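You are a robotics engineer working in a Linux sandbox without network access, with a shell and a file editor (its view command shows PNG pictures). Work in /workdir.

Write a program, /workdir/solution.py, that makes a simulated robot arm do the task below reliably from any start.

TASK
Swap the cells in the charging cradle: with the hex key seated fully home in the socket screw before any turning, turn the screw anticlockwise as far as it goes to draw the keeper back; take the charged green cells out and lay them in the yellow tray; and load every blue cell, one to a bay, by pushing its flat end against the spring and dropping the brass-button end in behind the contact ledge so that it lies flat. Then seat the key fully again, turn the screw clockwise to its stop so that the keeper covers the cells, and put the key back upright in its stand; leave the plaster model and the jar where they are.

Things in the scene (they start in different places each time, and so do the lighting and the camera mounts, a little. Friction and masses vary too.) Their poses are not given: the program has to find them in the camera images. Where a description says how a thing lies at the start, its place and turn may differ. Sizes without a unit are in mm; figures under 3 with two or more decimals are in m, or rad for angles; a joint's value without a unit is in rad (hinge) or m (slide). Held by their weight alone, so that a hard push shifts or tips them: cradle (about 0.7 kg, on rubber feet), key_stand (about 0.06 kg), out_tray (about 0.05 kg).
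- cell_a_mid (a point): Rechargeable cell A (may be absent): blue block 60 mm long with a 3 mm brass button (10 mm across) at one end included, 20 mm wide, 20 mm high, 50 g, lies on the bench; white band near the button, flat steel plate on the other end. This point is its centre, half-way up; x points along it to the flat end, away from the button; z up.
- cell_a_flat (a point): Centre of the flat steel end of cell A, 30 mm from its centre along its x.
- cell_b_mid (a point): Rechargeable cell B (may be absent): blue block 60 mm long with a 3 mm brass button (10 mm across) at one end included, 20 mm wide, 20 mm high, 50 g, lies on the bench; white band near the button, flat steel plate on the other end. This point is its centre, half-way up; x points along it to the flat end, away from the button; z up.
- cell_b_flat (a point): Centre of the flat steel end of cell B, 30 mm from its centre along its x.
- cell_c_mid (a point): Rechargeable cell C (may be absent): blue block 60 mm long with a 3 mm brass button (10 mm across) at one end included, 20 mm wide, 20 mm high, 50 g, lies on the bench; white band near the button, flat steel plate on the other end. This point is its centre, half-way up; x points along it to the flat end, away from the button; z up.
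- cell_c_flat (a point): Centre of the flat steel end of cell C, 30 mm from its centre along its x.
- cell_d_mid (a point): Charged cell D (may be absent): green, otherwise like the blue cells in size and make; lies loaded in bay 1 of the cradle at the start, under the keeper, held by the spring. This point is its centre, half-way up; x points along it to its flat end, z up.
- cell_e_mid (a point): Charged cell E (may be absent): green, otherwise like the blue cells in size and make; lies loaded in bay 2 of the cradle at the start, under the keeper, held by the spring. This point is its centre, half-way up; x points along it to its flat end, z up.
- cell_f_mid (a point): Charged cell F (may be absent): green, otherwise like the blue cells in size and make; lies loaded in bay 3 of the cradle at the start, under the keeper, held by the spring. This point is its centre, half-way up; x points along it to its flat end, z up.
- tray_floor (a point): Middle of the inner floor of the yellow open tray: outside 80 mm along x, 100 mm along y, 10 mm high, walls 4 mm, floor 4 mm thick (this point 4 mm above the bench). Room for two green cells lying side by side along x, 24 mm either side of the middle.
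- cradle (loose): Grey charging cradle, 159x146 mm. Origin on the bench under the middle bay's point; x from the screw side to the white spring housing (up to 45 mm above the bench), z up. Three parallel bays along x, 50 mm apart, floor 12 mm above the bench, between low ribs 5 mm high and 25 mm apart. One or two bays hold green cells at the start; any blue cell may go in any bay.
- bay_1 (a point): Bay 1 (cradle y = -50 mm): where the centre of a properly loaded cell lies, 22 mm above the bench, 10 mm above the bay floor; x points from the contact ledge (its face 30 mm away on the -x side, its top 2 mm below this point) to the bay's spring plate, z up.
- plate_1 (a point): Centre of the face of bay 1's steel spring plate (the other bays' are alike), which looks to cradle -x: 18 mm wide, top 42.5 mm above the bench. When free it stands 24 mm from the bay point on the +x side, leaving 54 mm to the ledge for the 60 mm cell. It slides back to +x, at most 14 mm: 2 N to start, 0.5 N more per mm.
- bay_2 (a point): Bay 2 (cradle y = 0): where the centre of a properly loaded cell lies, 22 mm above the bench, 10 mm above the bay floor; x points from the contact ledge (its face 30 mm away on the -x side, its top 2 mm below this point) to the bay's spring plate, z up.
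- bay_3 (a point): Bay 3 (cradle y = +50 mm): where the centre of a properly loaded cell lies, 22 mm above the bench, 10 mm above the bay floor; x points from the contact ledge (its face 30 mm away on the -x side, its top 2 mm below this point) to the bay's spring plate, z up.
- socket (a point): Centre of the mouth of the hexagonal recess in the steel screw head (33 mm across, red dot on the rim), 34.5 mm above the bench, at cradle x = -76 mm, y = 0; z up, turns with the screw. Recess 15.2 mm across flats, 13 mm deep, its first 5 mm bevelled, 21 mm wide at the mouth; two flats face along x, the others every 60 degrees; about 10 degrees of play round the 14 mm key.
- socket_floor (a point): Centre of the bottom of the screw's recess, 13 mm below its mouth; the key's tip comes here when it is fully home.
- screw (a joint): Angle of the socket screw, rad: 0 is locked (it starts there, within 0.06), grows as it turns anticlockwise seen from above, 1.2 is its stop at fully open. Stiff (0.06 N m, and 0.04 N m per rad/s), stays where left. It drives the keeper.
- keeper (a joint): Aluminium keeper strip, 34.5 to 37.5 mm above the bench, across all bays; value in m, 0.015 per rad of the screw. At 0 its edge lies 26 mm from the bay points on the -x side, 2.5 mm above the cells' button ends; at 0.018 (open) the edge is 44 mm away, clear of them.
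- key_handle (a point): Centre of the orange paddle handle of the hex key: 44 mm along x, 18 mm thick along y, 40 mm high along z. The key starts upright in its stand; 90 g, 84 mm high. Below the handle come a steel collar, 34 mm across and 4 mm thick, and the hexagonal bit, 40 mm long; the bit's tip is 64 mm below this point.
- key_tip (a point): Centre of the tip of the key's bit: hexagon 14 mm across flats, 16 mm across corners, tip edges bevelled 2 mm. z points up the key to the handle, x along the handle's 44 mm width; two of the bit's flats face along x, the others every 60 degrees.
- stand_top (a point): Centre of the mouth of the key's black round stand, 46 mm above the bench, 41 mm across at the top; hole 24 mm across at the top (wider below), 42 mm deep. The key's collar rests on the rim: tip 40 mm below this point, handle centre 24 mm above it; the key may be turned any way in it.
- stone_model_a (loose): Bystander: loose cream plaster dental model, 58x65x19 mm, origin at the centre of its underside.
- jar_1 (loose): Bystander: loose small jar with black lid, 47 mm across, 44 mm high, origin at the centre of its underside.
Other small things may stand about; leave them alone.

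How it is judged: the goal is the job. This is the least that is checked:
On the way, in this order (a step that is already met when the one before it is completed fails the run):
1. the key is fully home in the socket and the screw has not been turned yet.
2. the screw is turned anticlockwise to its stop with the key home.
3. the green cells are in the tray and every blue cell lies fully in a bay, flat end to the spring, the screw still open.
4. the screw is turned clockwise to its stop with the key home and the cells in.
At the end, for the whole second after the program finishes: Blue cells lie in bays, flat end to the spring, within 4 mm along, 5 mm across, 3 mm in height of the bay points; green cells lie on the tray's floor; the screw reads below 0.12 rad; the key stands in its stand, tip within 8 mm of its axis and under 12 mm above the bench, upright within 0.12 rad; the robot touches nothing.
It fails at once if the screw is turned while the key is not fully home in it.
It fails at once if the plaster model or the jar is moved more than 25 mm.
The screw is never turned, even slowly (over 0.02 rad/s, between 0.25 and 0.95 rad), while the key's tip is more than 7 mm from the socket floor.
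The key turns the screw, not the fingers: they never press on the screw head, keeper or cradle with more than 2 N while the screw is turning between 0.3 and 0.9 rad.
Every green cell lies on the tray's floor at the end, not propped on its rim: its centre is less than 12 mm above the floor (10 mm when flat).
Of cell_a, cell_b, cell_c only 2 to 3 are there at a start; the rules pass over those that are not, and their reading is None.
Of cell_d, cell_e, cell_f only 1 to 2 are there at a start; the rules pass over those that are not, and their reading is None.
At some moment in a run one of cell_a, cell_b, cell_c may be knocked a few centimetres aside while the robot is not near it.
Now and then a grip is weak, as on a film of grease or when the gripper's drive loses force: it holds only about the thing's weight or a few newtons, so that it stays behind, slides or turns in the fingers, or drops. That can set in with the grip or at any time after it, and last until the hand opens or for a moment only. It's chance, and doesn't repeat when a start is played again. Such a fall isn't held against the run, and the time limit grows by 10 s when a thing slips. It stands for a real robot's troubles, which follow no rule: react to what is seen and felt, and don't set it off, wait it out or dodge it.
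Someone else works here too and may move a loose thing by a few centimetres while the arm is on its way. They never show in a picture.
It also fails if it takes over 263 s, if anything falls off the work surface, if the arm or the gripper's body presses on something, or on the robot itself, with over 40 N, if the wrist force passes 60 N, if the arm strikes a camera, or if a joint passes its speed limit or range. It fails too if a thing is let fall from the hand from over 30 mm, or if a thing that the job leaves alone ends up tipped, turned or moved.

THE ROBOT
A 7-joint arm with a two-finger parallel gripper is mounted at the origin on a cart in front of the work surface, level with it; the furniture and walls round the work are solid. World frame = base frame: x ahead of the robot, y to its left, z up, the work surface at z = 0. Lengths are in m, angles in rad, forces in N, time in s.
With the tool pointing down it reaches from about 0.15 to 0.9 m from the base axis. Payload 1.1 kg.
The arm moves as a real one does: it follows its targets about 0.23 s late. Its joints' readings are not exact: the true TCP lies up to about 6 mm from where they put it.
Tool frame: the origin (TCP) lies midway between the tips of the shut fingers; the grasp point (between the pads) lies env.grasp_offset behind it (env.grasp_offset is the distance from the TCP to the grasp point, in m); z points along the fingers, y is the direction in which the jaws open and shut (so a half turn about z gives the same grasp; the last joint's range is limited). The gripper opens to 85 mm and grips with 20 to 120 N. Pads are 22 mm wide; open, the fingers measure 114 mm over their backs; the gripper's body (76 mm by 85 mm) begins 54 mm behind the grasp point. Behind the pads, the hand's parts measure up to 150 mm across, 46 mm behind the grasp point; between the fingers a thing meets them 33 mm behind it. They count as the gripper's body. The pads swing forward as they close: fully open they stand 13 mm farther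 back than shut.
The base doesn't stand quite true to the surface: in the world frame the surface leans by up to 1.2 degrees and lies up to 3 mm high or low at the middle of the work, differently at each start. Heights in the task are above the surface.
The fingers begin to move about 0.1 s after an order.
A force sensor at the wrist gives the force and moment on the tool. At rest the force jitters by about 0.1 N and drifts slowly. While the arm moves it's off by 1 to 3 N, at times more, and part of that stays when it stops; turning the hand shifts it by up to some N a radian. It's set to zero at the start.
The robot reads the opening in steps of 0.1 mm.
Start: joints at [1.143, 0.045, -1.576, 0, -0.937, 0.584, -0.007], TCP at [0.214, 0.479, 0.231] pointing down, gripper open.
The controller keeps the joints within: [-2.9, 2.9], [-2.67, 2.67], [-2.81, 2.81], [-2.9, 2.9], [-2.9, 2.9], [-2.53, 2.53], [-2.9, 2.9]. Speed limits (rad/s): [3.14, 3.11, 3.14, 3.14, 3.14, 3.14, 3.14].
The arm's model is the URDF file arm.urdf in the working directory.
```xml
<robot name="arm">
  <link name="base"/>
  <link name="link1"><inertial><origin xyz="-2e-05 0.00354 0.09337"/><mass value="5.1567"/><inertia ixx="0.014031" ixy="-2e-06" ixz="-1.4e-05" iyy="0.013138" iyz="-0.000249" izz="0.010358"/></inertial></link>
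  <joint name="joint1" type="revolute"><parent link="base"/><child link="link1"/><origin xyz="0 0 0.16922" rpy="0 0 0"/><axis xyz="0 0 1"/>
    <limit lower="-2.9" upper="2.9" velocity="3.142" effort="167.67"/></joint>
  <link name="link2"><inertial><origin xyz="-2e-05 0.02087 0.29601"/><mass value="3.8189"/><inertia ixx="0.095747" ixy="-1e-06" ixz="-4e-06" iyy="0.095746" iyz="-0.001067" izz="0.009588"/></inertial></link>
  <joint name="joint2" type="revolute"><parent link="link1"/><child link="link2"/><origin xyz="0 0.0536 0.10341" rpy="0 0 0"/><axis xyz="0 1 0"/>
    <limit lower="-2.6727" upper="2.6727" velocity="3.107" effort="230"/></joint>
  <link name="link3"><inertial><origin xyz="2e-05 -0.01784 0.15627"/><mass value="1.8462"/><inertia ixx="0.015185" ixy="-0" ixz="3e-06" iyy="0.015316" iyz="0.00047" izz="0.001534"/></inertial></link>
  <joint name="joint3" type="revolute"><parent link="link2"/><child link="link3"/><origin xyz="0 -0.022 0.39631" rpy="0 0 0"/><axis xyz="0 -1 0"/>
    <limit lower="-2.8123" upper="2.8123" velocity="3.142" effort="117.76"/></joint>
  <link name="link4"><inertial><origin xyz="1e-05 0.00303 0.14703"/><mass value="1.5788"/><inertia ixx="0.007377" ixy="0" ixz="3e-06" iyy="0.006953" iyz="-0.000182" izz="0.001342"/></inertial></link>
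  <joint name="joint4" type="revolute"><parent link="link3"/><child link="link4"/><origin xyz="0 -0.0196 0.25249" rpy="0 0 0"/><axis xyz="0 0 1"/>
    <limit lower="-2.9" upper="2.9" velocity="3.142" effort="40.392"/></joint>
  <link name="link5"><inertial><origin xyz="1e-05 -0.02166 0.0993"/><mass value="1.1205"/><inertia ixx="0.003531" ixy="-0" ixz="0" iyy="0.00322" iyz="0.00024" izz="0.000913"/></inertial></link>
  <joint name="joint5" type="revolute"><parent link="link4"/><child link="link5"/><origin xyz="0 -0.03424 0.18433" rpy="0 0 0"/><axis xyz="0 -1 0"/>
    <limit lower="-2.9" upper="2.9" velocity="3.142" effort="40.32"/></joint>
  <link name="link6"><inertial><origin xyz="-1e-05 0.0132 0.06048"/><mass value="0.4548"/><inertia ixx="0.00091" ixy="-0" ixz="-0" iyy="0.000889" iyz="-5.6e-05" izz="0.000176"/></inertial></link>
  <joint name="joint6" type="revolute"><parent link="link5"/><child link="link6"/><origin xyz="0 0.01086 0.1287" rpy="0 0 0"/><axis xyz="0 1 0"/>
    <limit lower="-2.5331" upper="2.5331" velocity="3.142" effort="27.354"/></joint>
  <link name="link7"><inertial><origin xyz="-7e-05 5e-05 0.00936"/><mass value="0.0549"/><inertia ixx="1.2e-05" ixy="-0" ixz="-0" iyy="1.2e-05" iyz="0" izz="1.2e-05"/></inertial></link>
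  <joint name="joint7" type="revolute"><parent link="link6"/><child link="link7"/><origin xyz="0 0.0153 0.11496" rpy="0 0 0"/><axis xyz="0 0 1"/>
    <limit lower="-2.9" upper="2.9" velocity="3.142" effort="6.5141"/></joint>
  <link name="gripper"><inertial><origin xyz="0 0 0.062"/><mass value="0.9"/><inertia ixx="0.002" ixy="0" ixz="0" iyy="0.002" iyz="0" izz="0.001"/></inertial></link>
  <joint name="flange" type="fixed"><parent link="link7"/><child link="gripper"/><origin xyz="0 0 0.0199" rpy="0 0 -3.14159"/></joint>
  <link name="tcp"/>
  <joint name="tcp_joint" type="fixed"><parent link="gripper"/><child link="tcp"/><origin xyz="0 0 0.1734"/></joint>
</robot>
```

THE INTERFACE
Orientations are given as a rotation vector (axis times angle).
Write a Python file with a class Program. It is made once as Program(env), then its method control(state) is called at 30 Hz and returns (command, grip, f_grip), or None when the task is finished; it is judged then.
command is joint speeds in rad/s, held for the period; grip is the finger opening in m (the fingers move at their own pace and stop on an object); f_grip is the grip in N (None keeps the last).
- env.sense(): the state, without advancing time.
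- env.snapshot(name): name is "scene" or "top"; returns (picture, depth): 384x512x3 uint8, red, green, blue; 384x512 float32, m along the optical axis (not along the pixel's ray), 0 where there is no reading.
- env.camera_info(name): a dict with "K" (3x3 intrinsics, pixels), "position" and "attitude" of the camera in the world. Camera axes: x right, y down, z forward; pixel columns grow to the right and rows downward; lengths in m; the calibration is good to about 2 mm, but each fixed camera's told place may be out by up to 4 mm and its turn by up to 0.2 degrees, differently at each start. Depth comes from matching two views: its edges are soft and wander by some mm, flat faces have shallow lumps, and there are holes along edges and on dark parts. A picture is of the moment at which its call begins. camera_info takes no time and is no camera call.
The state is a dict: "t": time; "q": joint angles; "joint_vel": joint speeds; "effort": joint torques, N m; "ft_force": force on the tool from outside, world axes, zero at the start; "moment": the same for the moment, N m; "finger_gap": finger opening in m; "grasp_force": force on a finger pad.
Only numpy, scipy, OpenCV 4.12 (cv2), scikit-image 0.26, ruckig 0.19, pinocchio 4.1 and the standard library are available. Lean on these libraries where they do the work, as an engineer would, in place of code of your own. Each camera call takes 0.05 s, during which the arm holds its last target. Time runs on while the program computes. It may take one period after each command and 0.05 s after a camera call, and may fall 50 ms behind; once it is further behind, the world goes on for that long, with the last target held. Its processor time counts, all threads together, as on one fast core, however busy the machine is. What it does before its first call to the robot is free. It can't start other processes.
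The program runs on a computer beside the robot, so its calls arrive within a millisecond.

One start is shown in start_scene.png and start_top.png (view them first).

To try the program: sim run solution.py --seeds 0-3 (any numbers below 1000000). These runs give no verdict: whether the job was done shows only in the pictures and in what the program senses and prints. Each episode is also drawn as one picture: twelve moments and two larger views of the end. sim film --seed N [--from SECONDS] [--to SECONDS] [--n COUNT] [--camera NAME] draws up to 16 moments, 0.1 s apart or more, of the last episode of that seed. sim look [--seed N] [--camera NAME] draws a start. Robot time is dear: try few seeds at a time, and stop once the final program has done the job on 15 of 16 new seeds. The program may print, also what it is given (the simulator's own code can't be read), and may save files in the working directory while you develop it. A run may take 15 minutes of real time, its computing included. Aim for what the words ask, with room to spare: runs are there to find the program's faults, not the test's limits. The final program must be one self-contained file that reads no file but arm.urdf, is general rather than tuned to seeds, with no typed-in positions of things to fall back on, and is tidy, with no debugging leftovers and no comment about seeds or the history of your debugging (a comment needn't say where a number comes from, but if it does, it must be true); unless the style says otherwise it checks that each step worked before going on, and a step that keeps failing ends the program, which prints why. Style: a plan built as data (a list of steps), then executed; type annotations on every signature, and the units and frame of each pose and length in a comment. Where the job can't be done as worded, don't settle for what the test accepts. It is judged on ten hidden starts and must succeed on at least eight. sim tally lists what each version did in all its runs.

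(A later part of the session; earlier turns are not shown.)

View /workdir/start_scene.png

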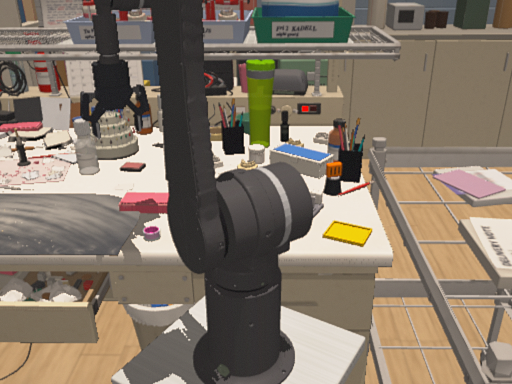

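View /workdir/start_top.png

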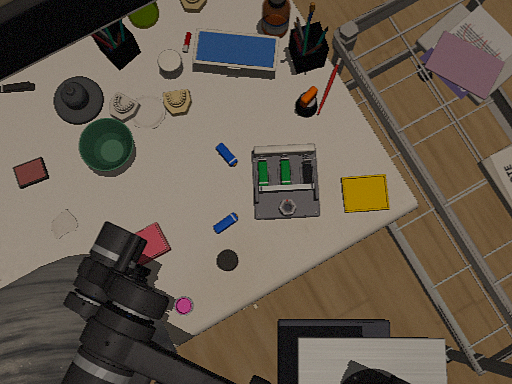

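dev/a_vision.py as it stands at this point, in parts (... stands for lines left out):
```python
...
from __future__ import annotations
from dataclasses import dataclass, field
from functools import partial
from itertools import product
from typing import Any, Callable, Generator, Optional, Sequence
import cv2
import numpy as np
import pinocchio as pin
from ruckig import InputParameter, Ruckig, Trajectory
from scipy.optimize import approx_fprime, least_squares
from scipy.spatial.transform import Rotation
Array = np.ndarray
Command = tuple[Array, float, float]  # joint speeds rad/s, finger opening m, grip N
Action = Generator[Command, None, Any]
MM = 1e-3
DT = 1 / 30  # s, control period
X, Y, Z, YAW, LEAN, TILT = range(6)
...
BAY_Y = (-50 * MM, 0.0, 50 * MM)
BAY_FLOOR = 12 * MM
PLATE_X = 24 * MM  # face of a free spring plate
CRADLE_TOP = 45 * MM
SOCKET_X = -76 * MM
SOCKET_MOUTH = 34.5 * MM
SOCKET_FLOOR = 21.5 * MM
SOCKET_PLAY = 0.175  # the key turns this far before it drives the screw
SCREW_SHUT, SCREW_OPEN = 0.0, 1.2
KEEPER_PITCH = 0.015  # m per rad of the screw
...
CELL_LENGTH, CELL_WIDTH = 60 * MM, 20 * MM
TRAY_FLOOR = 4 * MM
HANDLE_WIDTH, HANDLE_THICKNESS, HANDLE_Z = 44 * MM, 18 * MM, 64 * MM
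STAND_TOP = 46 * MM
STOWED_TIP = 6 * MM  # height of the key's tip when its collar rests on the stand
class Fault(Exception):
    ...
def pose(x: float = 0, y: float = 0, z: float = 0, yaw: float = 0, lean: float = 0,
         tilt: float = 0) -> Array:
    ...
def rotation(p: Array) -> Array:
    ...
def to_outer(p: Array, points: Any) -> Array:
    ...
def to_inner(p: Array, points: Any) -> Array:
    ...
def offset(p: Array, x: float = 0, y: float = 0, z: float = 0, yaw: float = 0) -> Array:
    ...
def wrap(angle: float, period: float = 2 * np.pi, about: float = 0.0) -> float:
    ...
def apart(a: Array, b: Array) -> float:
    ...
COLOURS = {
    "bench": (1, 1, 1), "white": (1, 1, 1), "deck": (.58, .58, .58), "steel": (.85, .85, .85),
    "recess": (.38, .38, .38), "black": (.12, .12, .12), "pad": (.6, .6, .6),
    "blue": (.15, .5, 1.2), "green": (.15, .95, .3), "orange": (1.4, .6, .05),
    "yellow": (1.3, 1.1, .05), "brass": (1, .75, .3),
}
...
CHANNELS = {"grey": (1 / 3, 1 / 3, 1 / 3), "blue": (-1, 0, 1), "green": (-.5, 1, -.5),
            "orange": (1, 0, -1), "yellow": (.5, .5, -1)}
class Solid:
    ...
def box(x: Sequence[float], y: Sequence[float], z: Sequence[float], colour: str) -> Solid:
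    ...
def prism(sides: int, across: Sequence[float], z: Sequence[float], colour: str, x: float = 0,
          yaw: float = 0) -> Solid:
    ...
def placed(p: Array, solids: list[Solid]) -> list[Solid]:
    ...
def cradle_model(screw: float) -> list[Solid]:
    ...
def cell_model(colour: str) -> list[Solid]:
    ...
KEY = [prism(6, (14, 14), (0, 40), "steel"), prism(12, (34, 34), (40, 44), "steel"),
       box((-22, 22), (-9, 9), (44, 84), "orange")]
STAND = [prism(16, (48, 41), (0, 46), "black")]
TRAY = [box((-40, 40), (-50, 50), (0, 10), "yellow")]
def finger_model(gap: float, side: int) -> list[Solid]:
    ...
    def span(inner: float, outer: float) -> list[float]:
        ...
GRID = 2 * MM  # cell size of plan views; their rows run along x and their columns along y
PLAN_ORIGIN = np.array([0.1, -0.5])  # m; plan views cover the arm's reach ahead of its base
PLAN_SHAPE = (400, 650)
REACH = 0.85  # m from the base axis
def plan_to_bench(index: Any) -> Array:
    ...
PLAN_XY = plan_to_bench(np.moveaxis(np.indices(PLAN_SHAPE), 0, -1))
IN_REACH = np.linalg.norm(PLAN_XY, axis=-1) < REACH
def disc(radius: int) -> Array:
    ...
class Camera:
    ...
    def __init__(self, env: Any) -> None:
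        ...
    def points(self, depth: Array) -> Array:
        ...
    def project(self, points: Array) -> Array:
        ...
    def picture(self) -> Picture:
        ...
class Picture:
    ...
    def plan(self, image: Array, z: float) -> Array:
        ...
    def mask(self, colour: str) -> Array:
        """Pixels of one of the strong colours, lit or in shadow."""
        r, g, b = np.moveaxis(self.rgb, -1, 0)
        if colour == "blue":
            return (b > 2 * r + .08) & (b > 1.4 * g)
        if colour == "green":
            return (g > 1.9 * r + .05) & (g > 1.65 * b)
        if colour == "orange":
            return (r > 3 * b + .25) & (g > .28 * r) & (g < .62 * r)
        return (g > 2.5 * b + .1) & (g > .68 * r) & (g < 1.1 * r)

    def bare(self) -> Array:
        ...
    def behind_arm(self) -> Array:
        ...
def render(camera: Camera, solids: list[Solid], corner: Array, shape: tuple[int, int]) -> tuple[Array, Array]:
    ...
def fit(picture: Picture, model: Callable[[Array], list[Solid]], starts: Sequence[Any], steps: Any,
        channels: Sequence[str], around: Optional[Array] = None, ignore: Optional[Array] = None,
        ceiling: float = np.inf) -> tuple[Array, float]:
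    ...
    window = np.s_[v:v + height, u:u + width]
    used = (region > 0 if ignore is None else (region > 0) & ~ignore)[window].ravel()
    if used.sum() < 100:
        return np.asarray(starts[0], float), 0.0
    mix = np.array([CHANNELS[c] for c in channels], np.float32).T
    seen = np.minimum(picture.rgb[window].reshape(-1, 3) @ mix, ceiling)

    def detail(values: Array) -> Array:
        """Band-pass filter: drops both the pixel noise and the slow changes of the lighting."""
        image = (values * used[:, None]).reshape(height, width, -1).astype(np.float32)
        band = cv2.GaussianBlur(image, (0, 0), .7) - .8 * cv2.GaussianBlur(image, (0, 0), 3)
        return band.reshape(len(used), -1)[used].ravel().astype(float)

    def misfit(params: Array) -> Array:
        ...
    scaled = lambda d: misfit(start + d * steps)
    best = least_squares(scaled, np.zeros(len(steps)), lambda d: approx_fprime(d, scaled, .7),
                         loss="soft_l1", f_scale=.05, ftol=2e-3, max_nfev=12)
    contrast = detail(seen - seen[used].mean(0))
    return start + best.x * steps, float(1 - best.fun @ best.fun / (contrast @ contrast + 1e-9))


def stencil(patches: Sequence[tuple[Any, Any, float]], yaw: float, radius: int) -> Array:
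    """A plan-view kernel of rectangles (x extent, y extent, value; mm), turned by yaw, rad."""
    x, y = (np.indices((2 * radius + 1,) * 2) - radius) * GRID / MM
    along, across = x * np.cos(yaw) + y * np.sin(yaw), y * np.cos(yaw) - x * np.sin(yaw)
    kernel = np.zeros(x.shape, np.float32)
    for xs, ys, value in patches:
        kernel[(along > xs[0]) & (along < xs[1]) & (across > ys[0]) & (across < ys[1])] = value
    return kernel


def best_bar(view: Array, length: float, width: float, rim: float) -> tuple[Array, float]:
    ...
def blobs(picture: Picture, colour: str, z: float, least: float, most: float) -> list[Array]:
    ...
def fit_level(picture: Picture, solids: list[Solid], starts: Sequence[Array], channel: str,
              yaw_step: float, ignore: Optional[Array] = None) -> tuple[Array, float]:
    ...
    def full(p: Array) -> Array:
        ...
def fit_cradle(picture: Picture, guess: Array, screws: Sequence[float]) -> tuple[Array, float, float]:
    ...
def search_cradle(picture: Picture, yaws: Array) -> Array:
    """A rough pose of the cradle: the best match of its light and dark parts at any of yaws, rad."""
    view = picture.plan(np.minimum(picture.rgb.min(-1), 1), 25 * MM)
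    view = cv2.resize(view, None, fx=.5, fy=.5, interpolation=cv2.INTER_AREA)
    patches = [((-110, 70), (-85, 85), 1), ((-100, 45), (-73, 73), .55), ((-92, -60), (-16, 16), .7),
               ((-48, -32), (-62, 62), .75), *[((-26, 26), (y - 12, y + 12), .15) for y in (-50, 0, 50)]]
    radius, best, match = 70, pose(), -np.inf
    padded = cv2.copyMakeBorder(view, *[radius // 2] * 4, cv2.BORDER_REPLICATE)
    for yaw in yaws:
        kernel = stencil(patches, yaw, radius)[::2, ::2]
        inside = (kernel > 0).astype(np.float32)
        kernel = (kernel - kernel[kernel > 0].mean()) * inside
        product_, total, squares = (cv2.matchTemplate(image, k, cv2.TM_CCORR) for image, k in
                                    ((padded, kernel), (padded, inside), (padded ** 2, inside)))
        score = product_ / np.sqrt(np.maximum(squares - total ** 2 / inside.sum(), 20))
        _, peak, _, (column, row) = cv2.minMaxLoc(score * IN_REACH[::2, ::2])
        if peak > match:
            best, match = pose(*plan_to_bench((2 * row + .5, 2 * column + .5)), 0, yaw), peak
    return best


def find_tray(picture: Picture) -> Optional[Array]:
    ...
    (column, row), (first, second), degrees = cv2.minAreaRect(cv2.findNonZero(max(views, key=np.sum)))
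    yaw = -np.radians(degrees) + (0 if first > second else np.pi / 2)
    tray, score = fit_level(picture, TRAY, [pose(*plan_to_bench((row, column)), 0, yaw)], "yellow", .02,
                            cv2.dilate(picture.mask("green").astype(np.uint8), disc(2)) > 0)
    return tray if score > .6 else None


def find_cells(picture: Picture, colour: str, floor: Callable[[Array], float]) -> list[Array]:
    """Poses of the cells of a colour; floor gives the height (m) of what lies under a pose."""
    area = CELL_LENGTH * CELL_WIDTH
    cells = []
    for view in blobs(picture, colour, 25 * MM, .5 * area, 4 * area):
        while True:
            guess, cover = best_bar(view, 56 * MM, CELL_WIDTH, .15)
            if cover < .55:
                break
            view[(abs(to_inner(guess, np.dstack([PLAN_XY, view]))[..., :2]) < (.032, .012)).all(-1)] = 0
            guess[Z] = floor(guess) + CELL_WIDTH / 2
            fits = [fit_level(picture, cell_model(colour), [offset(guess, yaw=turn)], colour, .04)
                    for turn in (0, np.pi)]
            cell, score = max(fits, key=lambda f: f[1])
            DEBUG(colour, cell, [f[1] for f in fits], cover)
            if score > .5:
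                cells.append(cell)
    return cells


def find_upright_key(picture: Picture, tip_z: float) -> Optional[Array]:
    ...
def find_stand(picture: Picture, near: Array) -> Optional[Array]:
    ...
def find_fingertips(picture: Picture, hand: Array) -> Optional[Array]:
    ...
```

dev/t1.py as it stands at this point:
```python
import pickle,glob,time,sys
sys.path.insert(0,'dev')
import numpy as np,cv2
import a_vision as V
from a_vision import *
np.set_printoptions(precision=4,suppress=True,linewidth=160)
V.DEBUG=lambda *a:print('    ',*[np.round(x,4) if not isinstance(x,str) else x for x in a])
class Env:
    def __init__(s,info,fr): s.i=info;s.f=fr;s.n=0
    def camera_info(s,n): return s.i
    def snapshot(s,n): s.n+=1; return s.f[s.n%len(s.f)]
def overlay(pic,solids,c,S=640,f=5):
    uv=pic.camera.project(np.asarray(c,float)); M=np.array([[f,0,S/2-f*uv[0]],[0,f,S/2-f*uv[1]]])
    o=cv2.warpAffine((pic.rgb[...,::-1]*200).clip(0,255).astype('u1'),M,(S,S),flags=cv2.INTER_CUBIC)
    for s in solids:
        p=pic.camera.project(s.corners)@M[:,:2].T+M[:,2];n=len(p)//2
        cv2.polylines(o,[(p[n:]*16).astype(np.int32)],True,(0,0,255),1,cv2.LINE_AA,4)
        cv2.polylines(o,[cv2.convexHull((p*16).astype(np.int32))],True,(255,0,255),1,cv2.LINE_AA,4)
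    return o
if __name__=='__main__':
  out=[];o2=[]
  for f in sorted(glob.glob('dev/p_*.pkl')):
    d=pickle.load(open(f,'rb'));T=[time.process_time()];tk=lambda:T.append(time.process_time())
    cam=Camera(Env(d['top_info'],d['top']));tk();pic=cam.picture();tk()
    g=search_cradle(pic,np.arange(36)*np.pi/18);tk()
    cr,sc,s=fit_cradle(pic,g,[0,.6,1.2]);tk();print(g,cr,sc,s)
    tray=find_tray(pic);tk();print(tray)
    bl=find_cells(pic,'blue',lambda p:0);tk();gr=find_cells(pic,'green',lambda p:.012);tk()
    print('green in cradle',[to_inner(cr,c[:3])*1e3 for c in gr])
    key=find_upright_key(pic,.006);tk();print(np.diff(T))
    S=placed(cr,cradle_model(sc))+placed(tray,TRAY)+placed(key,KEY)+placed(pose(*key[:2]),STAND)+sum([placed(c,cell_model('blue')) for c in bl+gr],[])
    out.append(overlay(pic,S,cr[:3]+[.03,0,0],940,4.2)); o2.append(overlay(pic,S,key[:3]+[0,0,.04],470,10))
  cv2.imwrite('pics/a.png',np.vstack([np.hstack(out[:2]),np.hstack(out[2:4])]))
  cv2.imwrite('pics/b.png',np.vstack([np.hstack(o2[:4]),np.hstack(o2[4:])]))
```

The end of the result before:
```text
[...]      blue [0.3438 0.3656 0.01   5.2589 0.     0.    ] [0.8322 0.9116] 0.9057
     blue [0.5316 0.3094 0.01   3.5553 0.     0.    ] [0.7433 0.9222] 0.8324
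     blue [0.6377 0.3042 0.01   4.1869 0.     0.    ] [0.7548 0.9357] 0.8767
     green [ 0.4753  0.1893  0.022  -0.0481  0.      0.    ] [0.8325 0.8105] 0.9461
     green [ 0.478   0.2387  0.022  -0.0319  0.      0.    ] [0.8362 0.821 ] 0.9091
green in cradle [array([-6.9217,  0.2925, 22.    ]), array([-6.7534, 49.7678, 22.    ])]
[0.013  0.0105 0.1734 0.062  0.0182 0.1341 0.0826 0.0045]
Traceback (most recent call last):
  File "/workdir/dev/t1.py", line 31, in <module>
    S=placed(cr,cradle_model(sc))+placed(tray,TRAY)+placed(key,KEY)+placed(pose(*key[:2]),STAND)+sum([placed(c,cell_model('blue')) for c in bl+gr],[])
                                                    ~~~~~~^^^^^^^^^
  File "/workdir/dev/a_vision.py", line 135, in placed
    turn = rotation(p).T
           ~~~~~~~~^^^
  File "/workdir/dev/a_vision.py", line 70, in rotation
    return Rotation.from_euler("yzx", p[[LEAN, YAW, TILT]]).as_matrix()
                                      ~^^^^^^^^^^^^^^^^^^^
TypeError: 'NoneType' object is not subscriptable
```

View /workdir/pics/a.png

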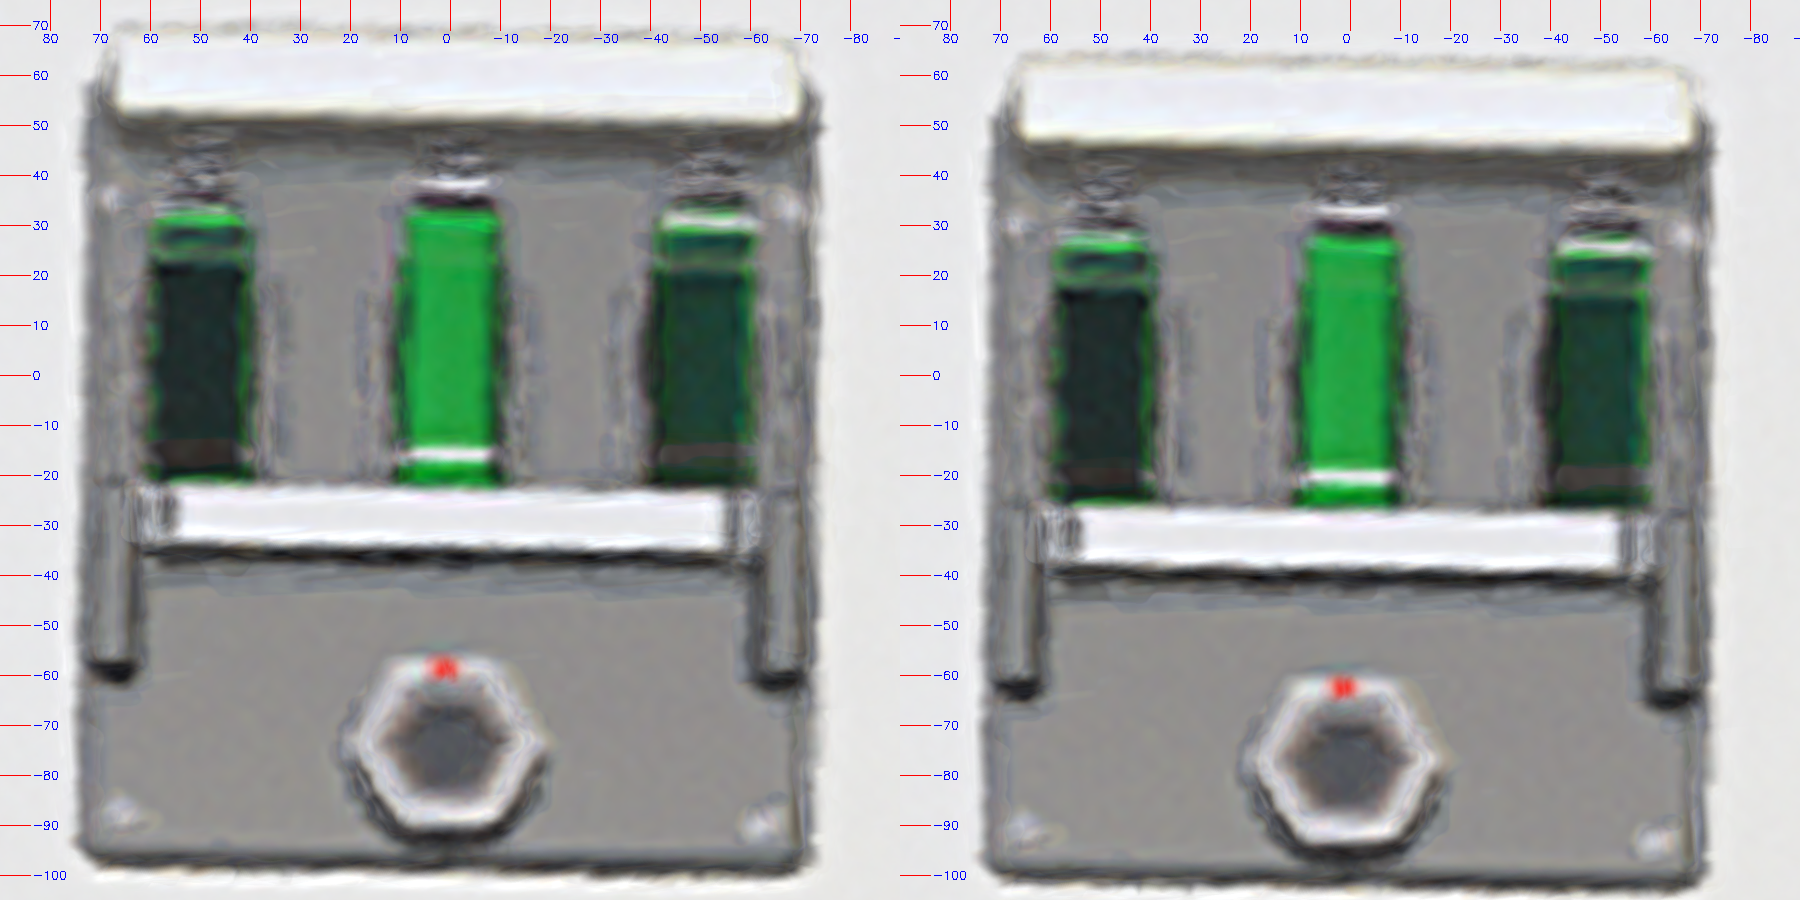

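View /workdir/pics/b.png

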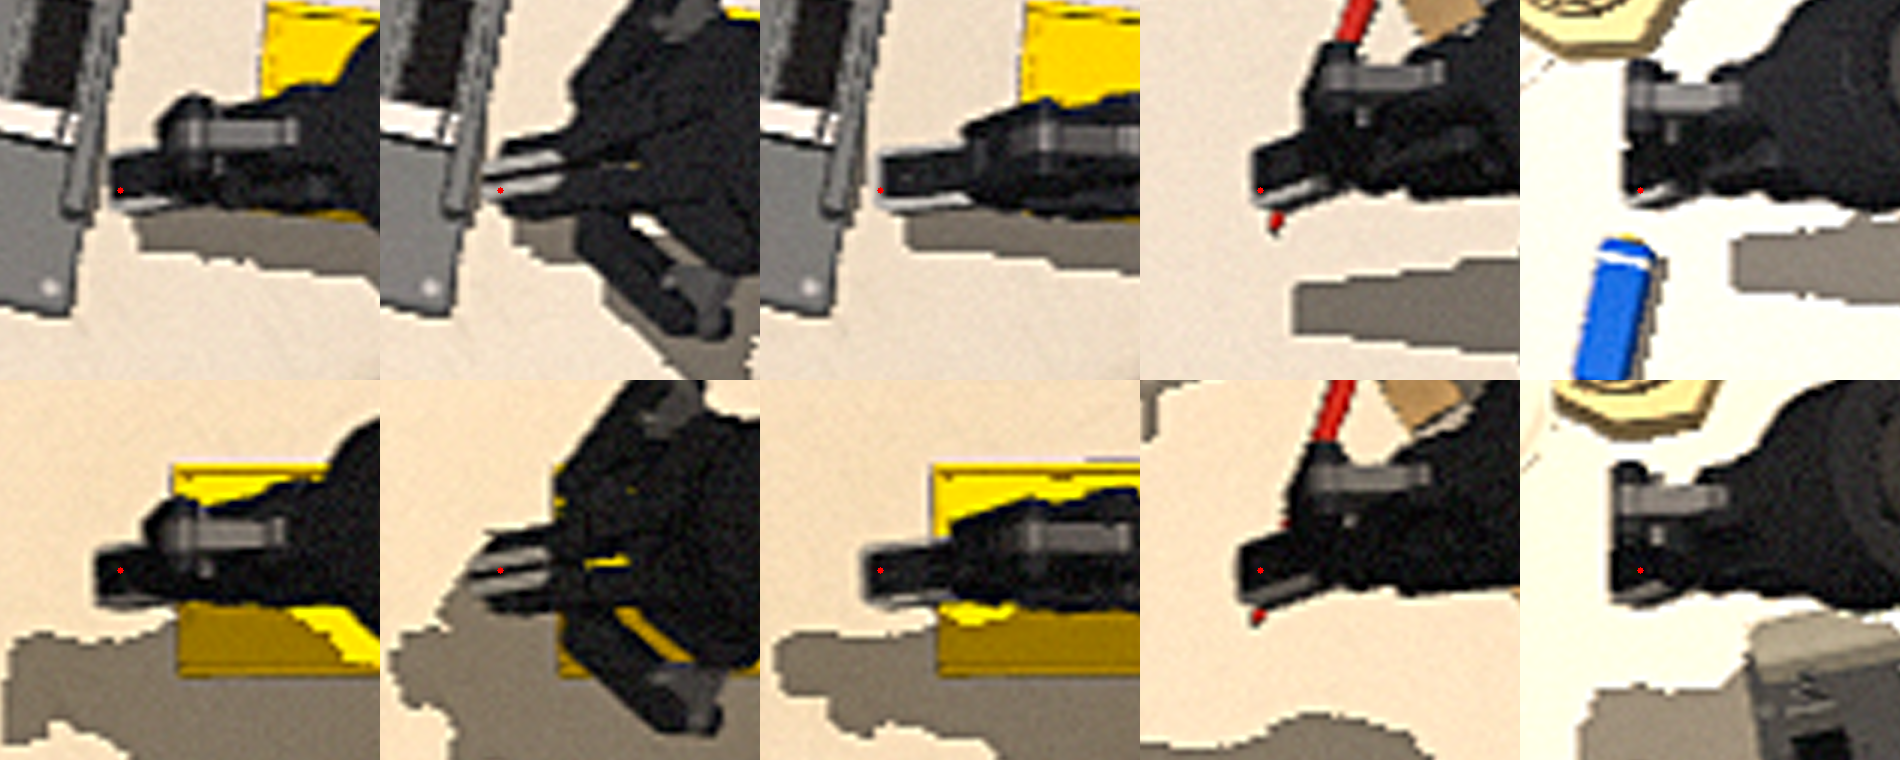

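```bash
cd /workdir; python - <<'E'
import re
s=open('dev/a_vision.py').read()
a=s.index('    def detail(values'); b=s.index('def stencil(')
s=s[:a]+'''    def detail(values: Array, blur: float) -> Array:
        """Band-pass filter: drops what is finer than blur (pixels) and slow changes of lighting."""
        image = (values * used[:, None]).reshape(height, width, -1).astype(np.float32)
        band = cv2.GaussianBlur(image, (0, 0), blur) - .8 * cv2.GaussianBlur(image, (0, 0), 4 * blur)
        return band.reshape(len(used), -1)[used].ravel().astype(float)

    def misfit(scaled: Array, blur: float) -> Array:
        shares, colours = render(camera, model(scaled * steps), np.array([u, v]), (height, width))
        rough, a = np.minimum(colours @ mix, ceiling), shares[used]
        trust = 20 * blur ** 2  # weight of the rough colours, in pixels
        levels = rough + np.linalg.solve(a.T @ a + trust * np.eye(len(rough)), a.T @ (seen[used] - a @ rough))
        return detail(seen - shares @ levels, blur)

    best = min((np.divide(s, steps) for s in starts), key=lambda s: np.abs(misfit(s, 2)).sum())
    for blur in (2, .7):
        def near(change: Array) -> Array:
            return misfit(best + change, blur)
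        result = least_squares(near, np.zeros(len(best)), lambda d: approx_fprime(d, near, .5 * blur),
                               loss="soft_l1", f_scale=.05, ftol=3e-3, max_nfev=10)
        best = best + result.x
    contrast = detail(seen - seen[used].mean(0), blur)
    return best * steps, float(1 - result.fun @ result.fun / (contrast @ contrast + 1e-9))


'''+s[b:]
s=s.replace('''            fits = [fit_level(picture, cell_model(colour), [offset(guess, yaw=turn)], colour, .04)
                    for turn in (0, np.pi)]
            cell, score = max(fits, key=lambda f: f[1])
            DEBUG(colour, cell, [f[1] for f in fits], cover)
''','''            guess, _ = fit_level(picture, [box((-28, 28), (-10, 10), (-10, 10), colour)], [guess], colour, .04)
            if band_side(picture, guess) < 0:
                guess[YAW] += np.pi
            cell, score = fit_level(picture, cell_model(colour), [offset(guess, x=-MM)], colour, .04)
            DEBUG(colour, cell, score, cover, band_side(picture, cell))
''')
s=s.replace('''def find_cells(''','''def band_side(picture: Picture, cell: Array) -> float:
    """Positive if the white band is at the -x end of the cell at this pose, negative if at +x."""
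    x, y = np.meshgrid(np.arange(17, 24) * MM, np.arange(-6, 7, 2) * MM)
    whiteness = []
    for end in (-1, 1):
        pixels = picture.camera.project(to_outer(cell, np.dstack([end * x, y, 0 * x + CELL_WIDTH / 2])))
        red = cv2.remap(picture.rgb[..., 0], pixels.astype(np.float32), None, cv2.INTER_LINEAR)
        whiteness.append(np.median(red, axis=0).max())
    return float(whiteness[0] - whiteness[1])


def find_cells(''')
s=s.replace("((-110, 70), (-85, 85), 1), ((-100, 45), (-73, 73), .55), ((-92, -60), (-16, 16), .7),\n               ((-48, -32), (-62, 62), .75), *[((-26, 26)","((-113, 70), (-85, 85), 1), ((-102, 47), (-73, 73), .55), ((-90, -58), (-16, 16), .7),\n               ((-46, -26), (-62, 62), .75), *[((-24, 22)")
s=s.replace("(r > 3 * b + .25) & (g > .28 * r) & (g < .62 * r)","(r > 2.2 * b + .25) & (g > .28 * r) & (g < .66 * r)")
open('dev/a_vision.py','w').write(s)
E
sed -i 's/print(np.diff(T))/print(np.diff(T)); key=key if key is not None else pose(.65,.2,.006); u,v=cam.project(key[:3]+[0,0,.084]).astype(int); print(pic.rgb[v,u])/' dev/t1.py;  OMP_NUM_THREADS=1 python dev/t1.py
```

```text
[0.557 0.245 0.    0.    0.    0.   ] [0.5564 0.2461 0.     0.0348 0.     0.    ] 0.021447134434918982 0.7222059086637163
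[0.5573 0.0551 0.     0.1387 0.     0.    ]
     blue [0.3639 0.3352 0.01   0.0695 0.     0.    ] 0.8529 0.9539 0.7889
     blue [0.4433 0.4142 0.01   3.6482 0.     0.    ] 0.7435 0.9056 0.7329
     green [0.5558 0.2957 0.022  0.0426 0.     0.    ] 0.8087 0.9576 1.0682
     green [0.5596 0.1966 0.022  0.033  0.     0.    ] 0.8136 0.9778 0.9298
green in cradle [array([ 1.1681, 49.618 , 22.    ]), array([  1.4682, -49.6012,  22.    ])]
     key [0.6712 0.1512 0.006  2.8995 0.     0.    ] 0.8397
[0.0154 0.0103 0.1658 0.0732 0.0279 0.1088 0.0943 0.0231]
[1.1502 0.5138 0.    ]
[0.497  0.193  0.     6.1087 0.     0.    ] [0.4957 0.194  0.     6.0869 0.     0.    ] -0.000478604229986393 0.7873393899501838
[ 0.4621  0.0196  0.     -0.0995  0.      0.    ]
     blue [0.3874 0.3856 0.01   3.447  0.     0.    ] 0.9048 0.8815 0.8125
     blue [0.4544 0.4321 0.01   1.7904 0.     0.    ] 0.897 0.9619 0.7903
     blue [0.5279 0.4412 0.01   2.9634 0.     0.    ] 0.9257 0.956 0.8003
     green [0.4969 0.194  0.022  6.0803 0.     0.    ] 0.8272 0.8676 0.8578
green in cradle [array([ 1.1993,  0.2656, 22.    ])]
     key [ 0.6712  0.257   0.006  -0.0105  0.      0.    ] 0.8202
[0.0129 0.0105 0.1641 0.0971 0.0252 0.1651 0.0493 0.0215]
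[1.1968 0.5556 0.    ]
[0.501  0.317  0.     0.1745 0.     0.    ] [0.5009 0.3144 0.     0.1763 0.     0.    ] 0.0004271642410100141 0.7970616533433974
[ 0.4329  0.0492  0.     -0.0097  0.      0.    ]
     blue [0.4495 0.47   0.01   0.5698 0.     0.    ] 0.7894 0.9323 0.7913
     blue [0.6025 0.3618 0.01   4.8673 0.     0.    ] 0.9267 0.9607 0.7487
     green [0.5108 0.2654 0.022  0.1836 0.     0.    ] 0.8253 0.9306 0.888
green in cradle [array([  1.2432, -49.9558,  22.    ])]
     key [0.6649 0.2506 0.006  2.9915 0.     0.    ] 0.8402
[0.0126 0.0108 0.1628 0.0862 0.0214 0.102  0.0595 0.0299]
[1.0625 0.4964 0.    ]
[0.497  0.181  0.     6.1087 0.     0.    ] [0.4966 0.1824 0.     6.1184 0.     0.    ] 0.04924510586395344 0.6701762238596783
[0.4499 0.0104 0.     0.0432 0.     0.    ]
     blue [0.4613 0.3657 0.01   4.1462 0.     0.    ] 0.9264 0.9661 0.7599
     blue [0.5014 0.4436 0.01   0.1124 0.     0.    ] 0.7928 0.9239 0.8325
     blue [0.5743 0.3639 0.01   4.1519 0.     0.    ] 0.9417 0.963 0.7229
     green [0.4975 0.1831 0.022  6.1186 0.     0.    ] 0.8481 0.9358 0.8178
green in cradle [array([ 0.684,  0.855, 22.   ])]
     key [0.6233 0.189  0.006  1.7685 0.     0.    ] 0.8429
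[0.012  0.0097 0.165  0.0878 0.0194 0.171  0.0496 0.0269]
[1.0994 0.5203 0.    ]
[0.485  0.197  0.     6.1087 0.     0.    ] [0.4824 0.1982 0.     6.1321 0.     0.    ] 0.0007893826520890547 0.783529630400151
[ 0.4329  0.0473  0.     -0.0471  0.      0.    ]
     blue [0.3905 0.3468 0.01   0.2809 0.     0.    ] 0.7875 0.9082 0.7673
     blue [0.4895 0.4056 0.01   3.4    0.     0.    ] 0.8663 0.841 0.763
     blue [0.5269 0.3462 0.01   1.6144 0.     0.    ] 0.8698 0.9382 0.6033
     green [0.4913 0.2469 0.022  6.1334 0.     0.    ] 0.8153 0.9109 0.8394
green in cradle [array([ 1.435 , 49.5231, 22.    ])]
     key [0.6149 0.2693 0.006  0.96   0.     0.    ] 0.8798
[0.0116 0.0102 0.1691 0.0775 0.0257 0.1686 0.0523 0.0338]
[1.0411 0.6404 0.    ]
[0.477 0.189 0.    0.    0.    0.   ] [ 0.4743  0.1892  0.     -0.0494  0.      0.    ] 0.01110355207241144 0.7164013809736589
[0.4357 0.0192 0.     0.0888 0.     0.    ]
     blue [0.3441 0.366  0.01   5.2547 0.     0.    ] 0.8897 0.9057 0.5575
     blue [0.536  0.3114 0.01   3.5656 0.     0.    ] 0.6737 0.8324 0.3172
     blue [0.6402 0.3081 0.01   4.1867 0.     0.    ] 0.6849 0.8767 0.4655
     green [ 0.4754  0.1892  0.022  -0.058   0.      0.    ] 0.7713 0.9461 0.5806
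     green [ 0.4783  0.2384  0.022  -0.0443  0.      0.    ] 0.7936 0.9091 0.7589
green in cradle [array([ 1.0848,  0.0404, 22.    ]), array([ 1.5662, 49.3274, 22.    ])]
     key [0.6757 0.2379 0.006  0.2779 0.     0.    ] 0.8887
[0.0136 0.0108 0.1737 0.0974 0.0241 0.1734 0.0947 0.0314]
[1.     0.704  0.1725]
[0.481  0.185  0.     6.1087 0.     0.    ] [0.4792 0.1839 0.     6.1968 0.     0.    ] 0.015307432422287678 0.7042853502072324
[0.4387 0.0253 0.     0.1013 0.     0.    ]
     blue [ 0.4004  0.3777  0.01   -0.1494  0.      0.    ] 0.8086 0.8673 0.7578
     blue [0.48   0.3347 0.01   0.863  0.     0.    ] 0.7921 0.9114 0.6873
     blue [0.5623 0.3311 0.01   1.7612 0.     0.    ] 0.8819 0.9436 0.7187
     green [ 0.4804  0.1839  0.022  -0.0805  0.      0.    ] 0.79 0.9545 0.8648
green in cradle [array([ 1.1778,  0.1168, 22.    ])]
     key [0.6164 0.1803 0.006  2.3386 0.     0.    ] 0.8414
[0.0116 0.01   0.1742 0.0977 0.0215 0.1882 0.056  0.0319]
[1.0282 0.5739 0.    ]
[0.525  0.237  0.     6.1087 0.     0.    ] [0.5244 0.2377 0.     6.1777 0.     0.    ] 0.0467345205818478 0.7983567797973998
[0.4531 0.0361 0.     0.0221 0.     0.    ]
     blue [0.4277 0.3748 0.01   2.9975 0.     0.    ] 0.8653 0.8996 0.8379
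     blue [0.4995 0.4485 0.01   3.1269 0.     0.    ] 0.888 0.9691 0.8273
     green [0.5202 0.1883 0.022  6.1711 0.     0.    ] 0.8 0.9276 0.9166
     green [ 0.5256  0.2374  0.022  -0.0838  0.      0.    ] 0.8078 0.9498 0.9277
green in cradle [array([  1.0751, -49.5549,  22.    ]), array([ 1.2693, -0.1976, 22.    ])]
     key [0.6475 0.1705 0.006  0.6368 0.     0.    ] 0.8725
[0.012  0.0107 0.177  0.1117 0.0225 0.1212 0.1072 0.0272]
[1.0153 0.6055 0.    ]
```

View /workdir/pics/a.png

View /workdir/pics/b.png

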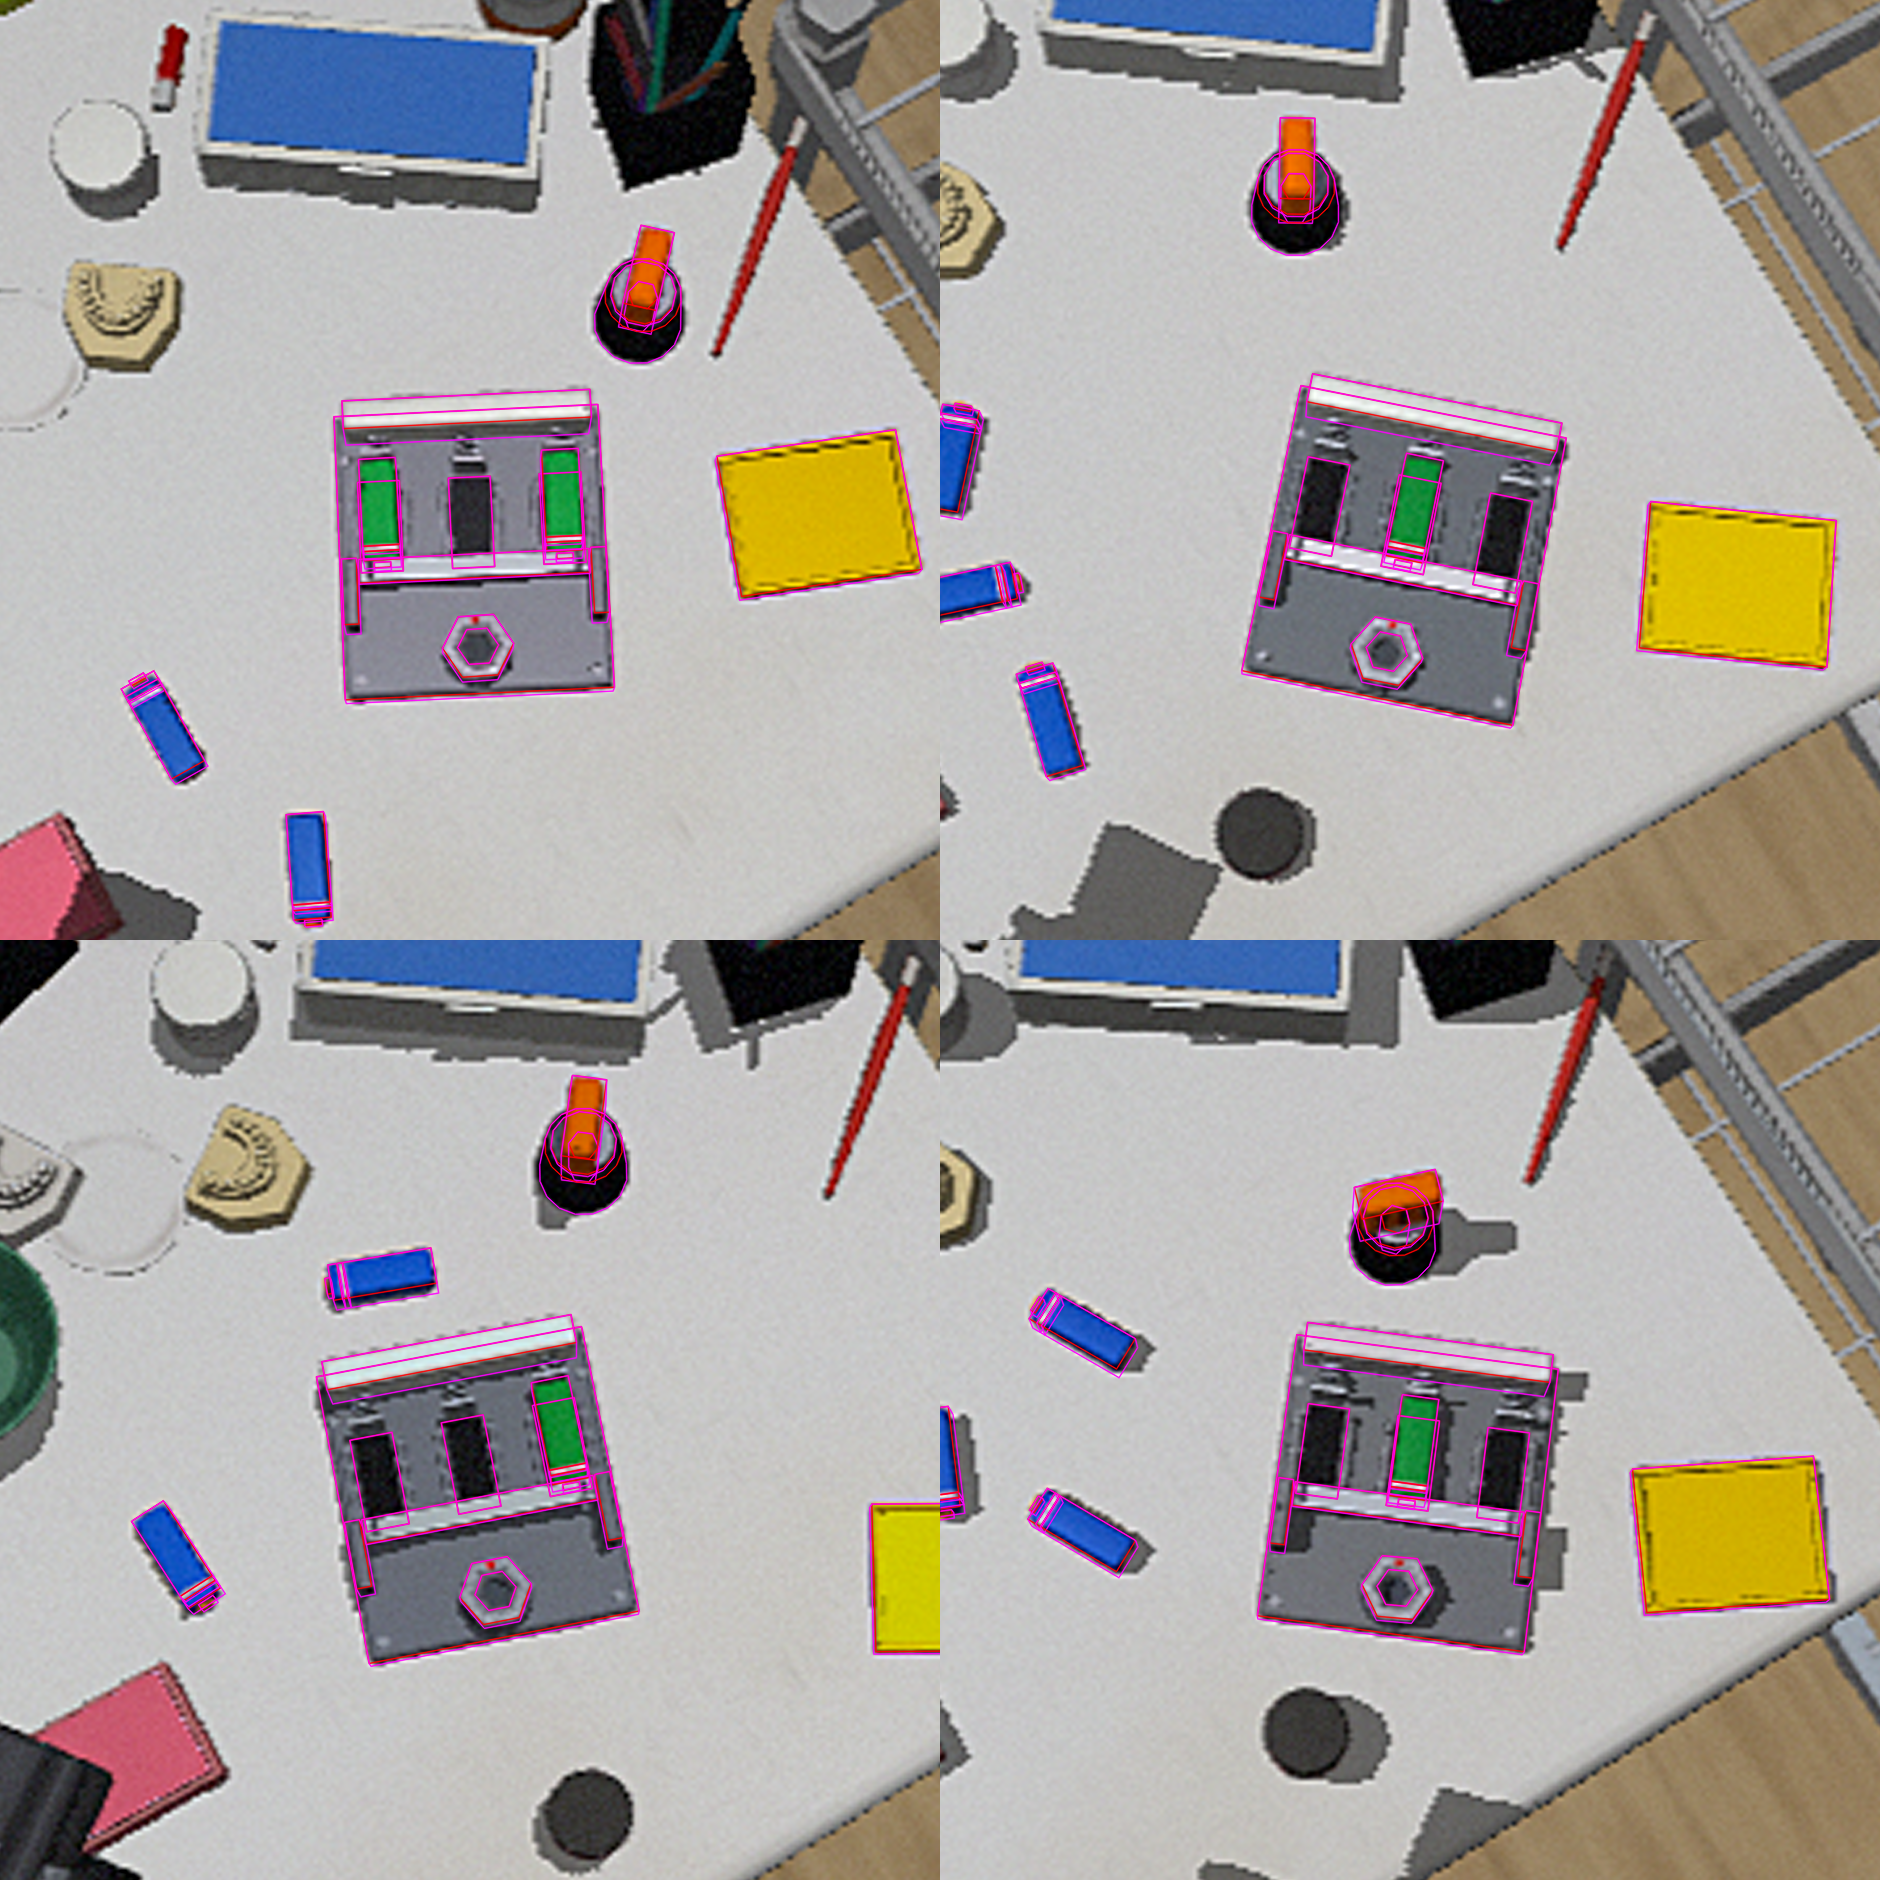

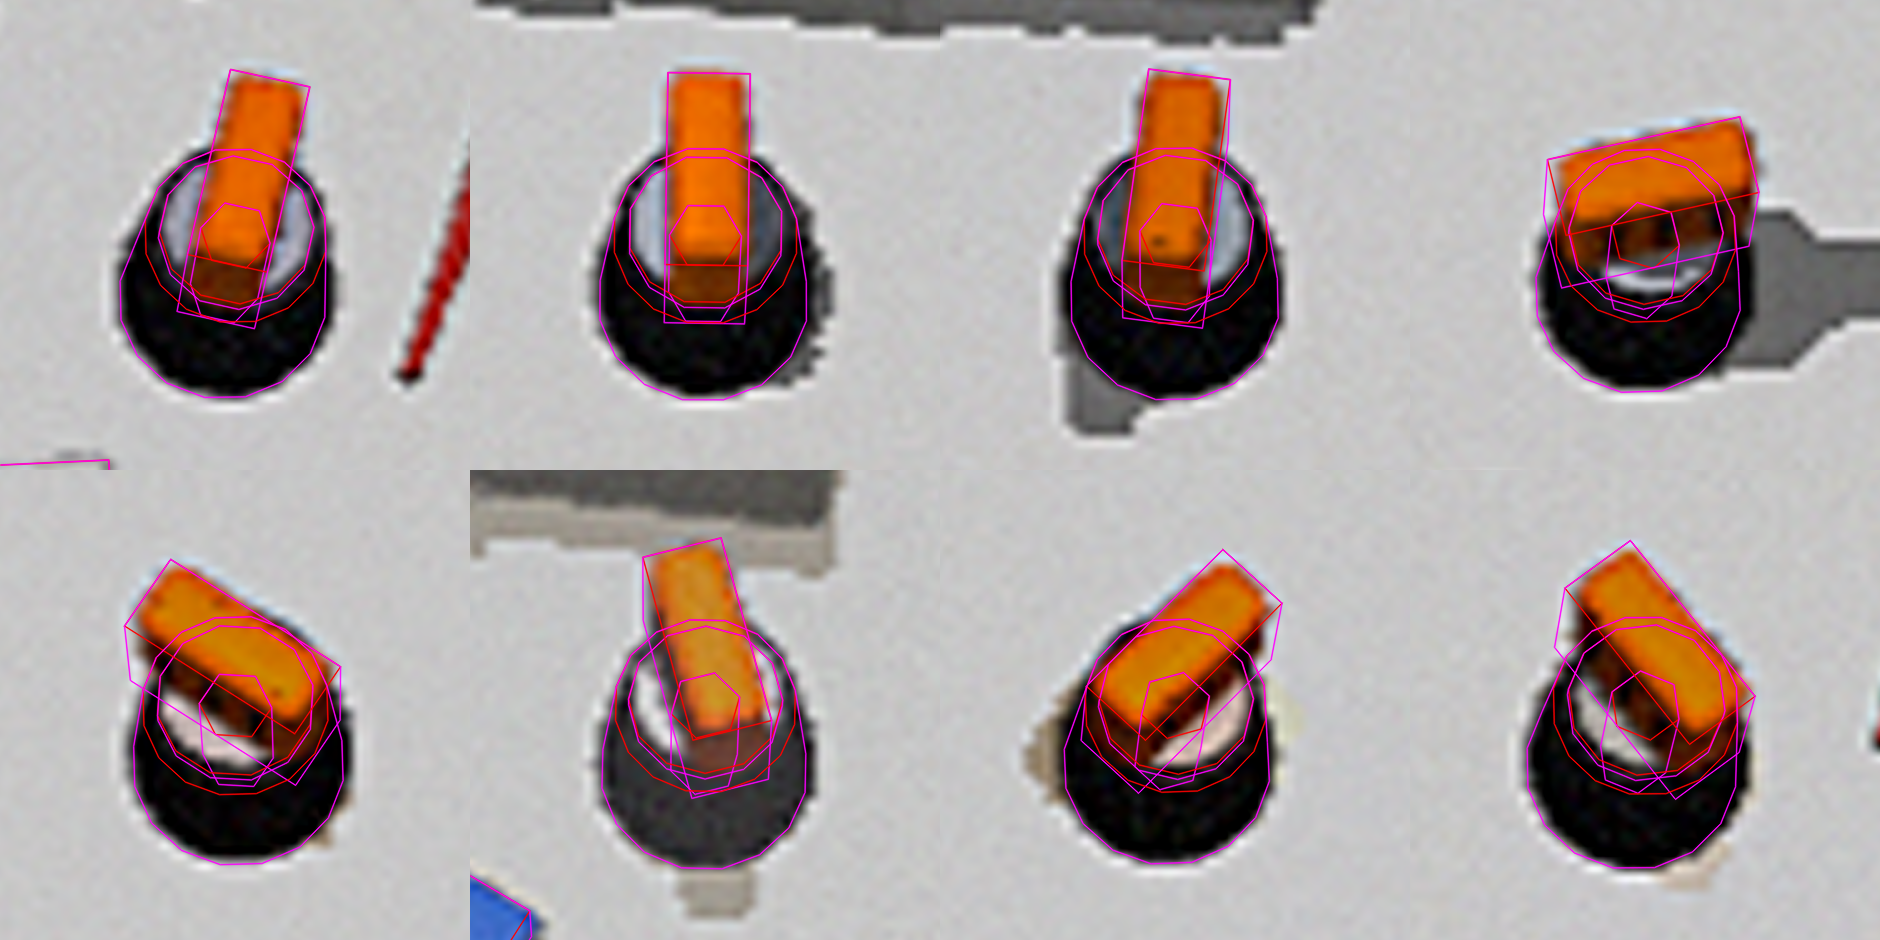

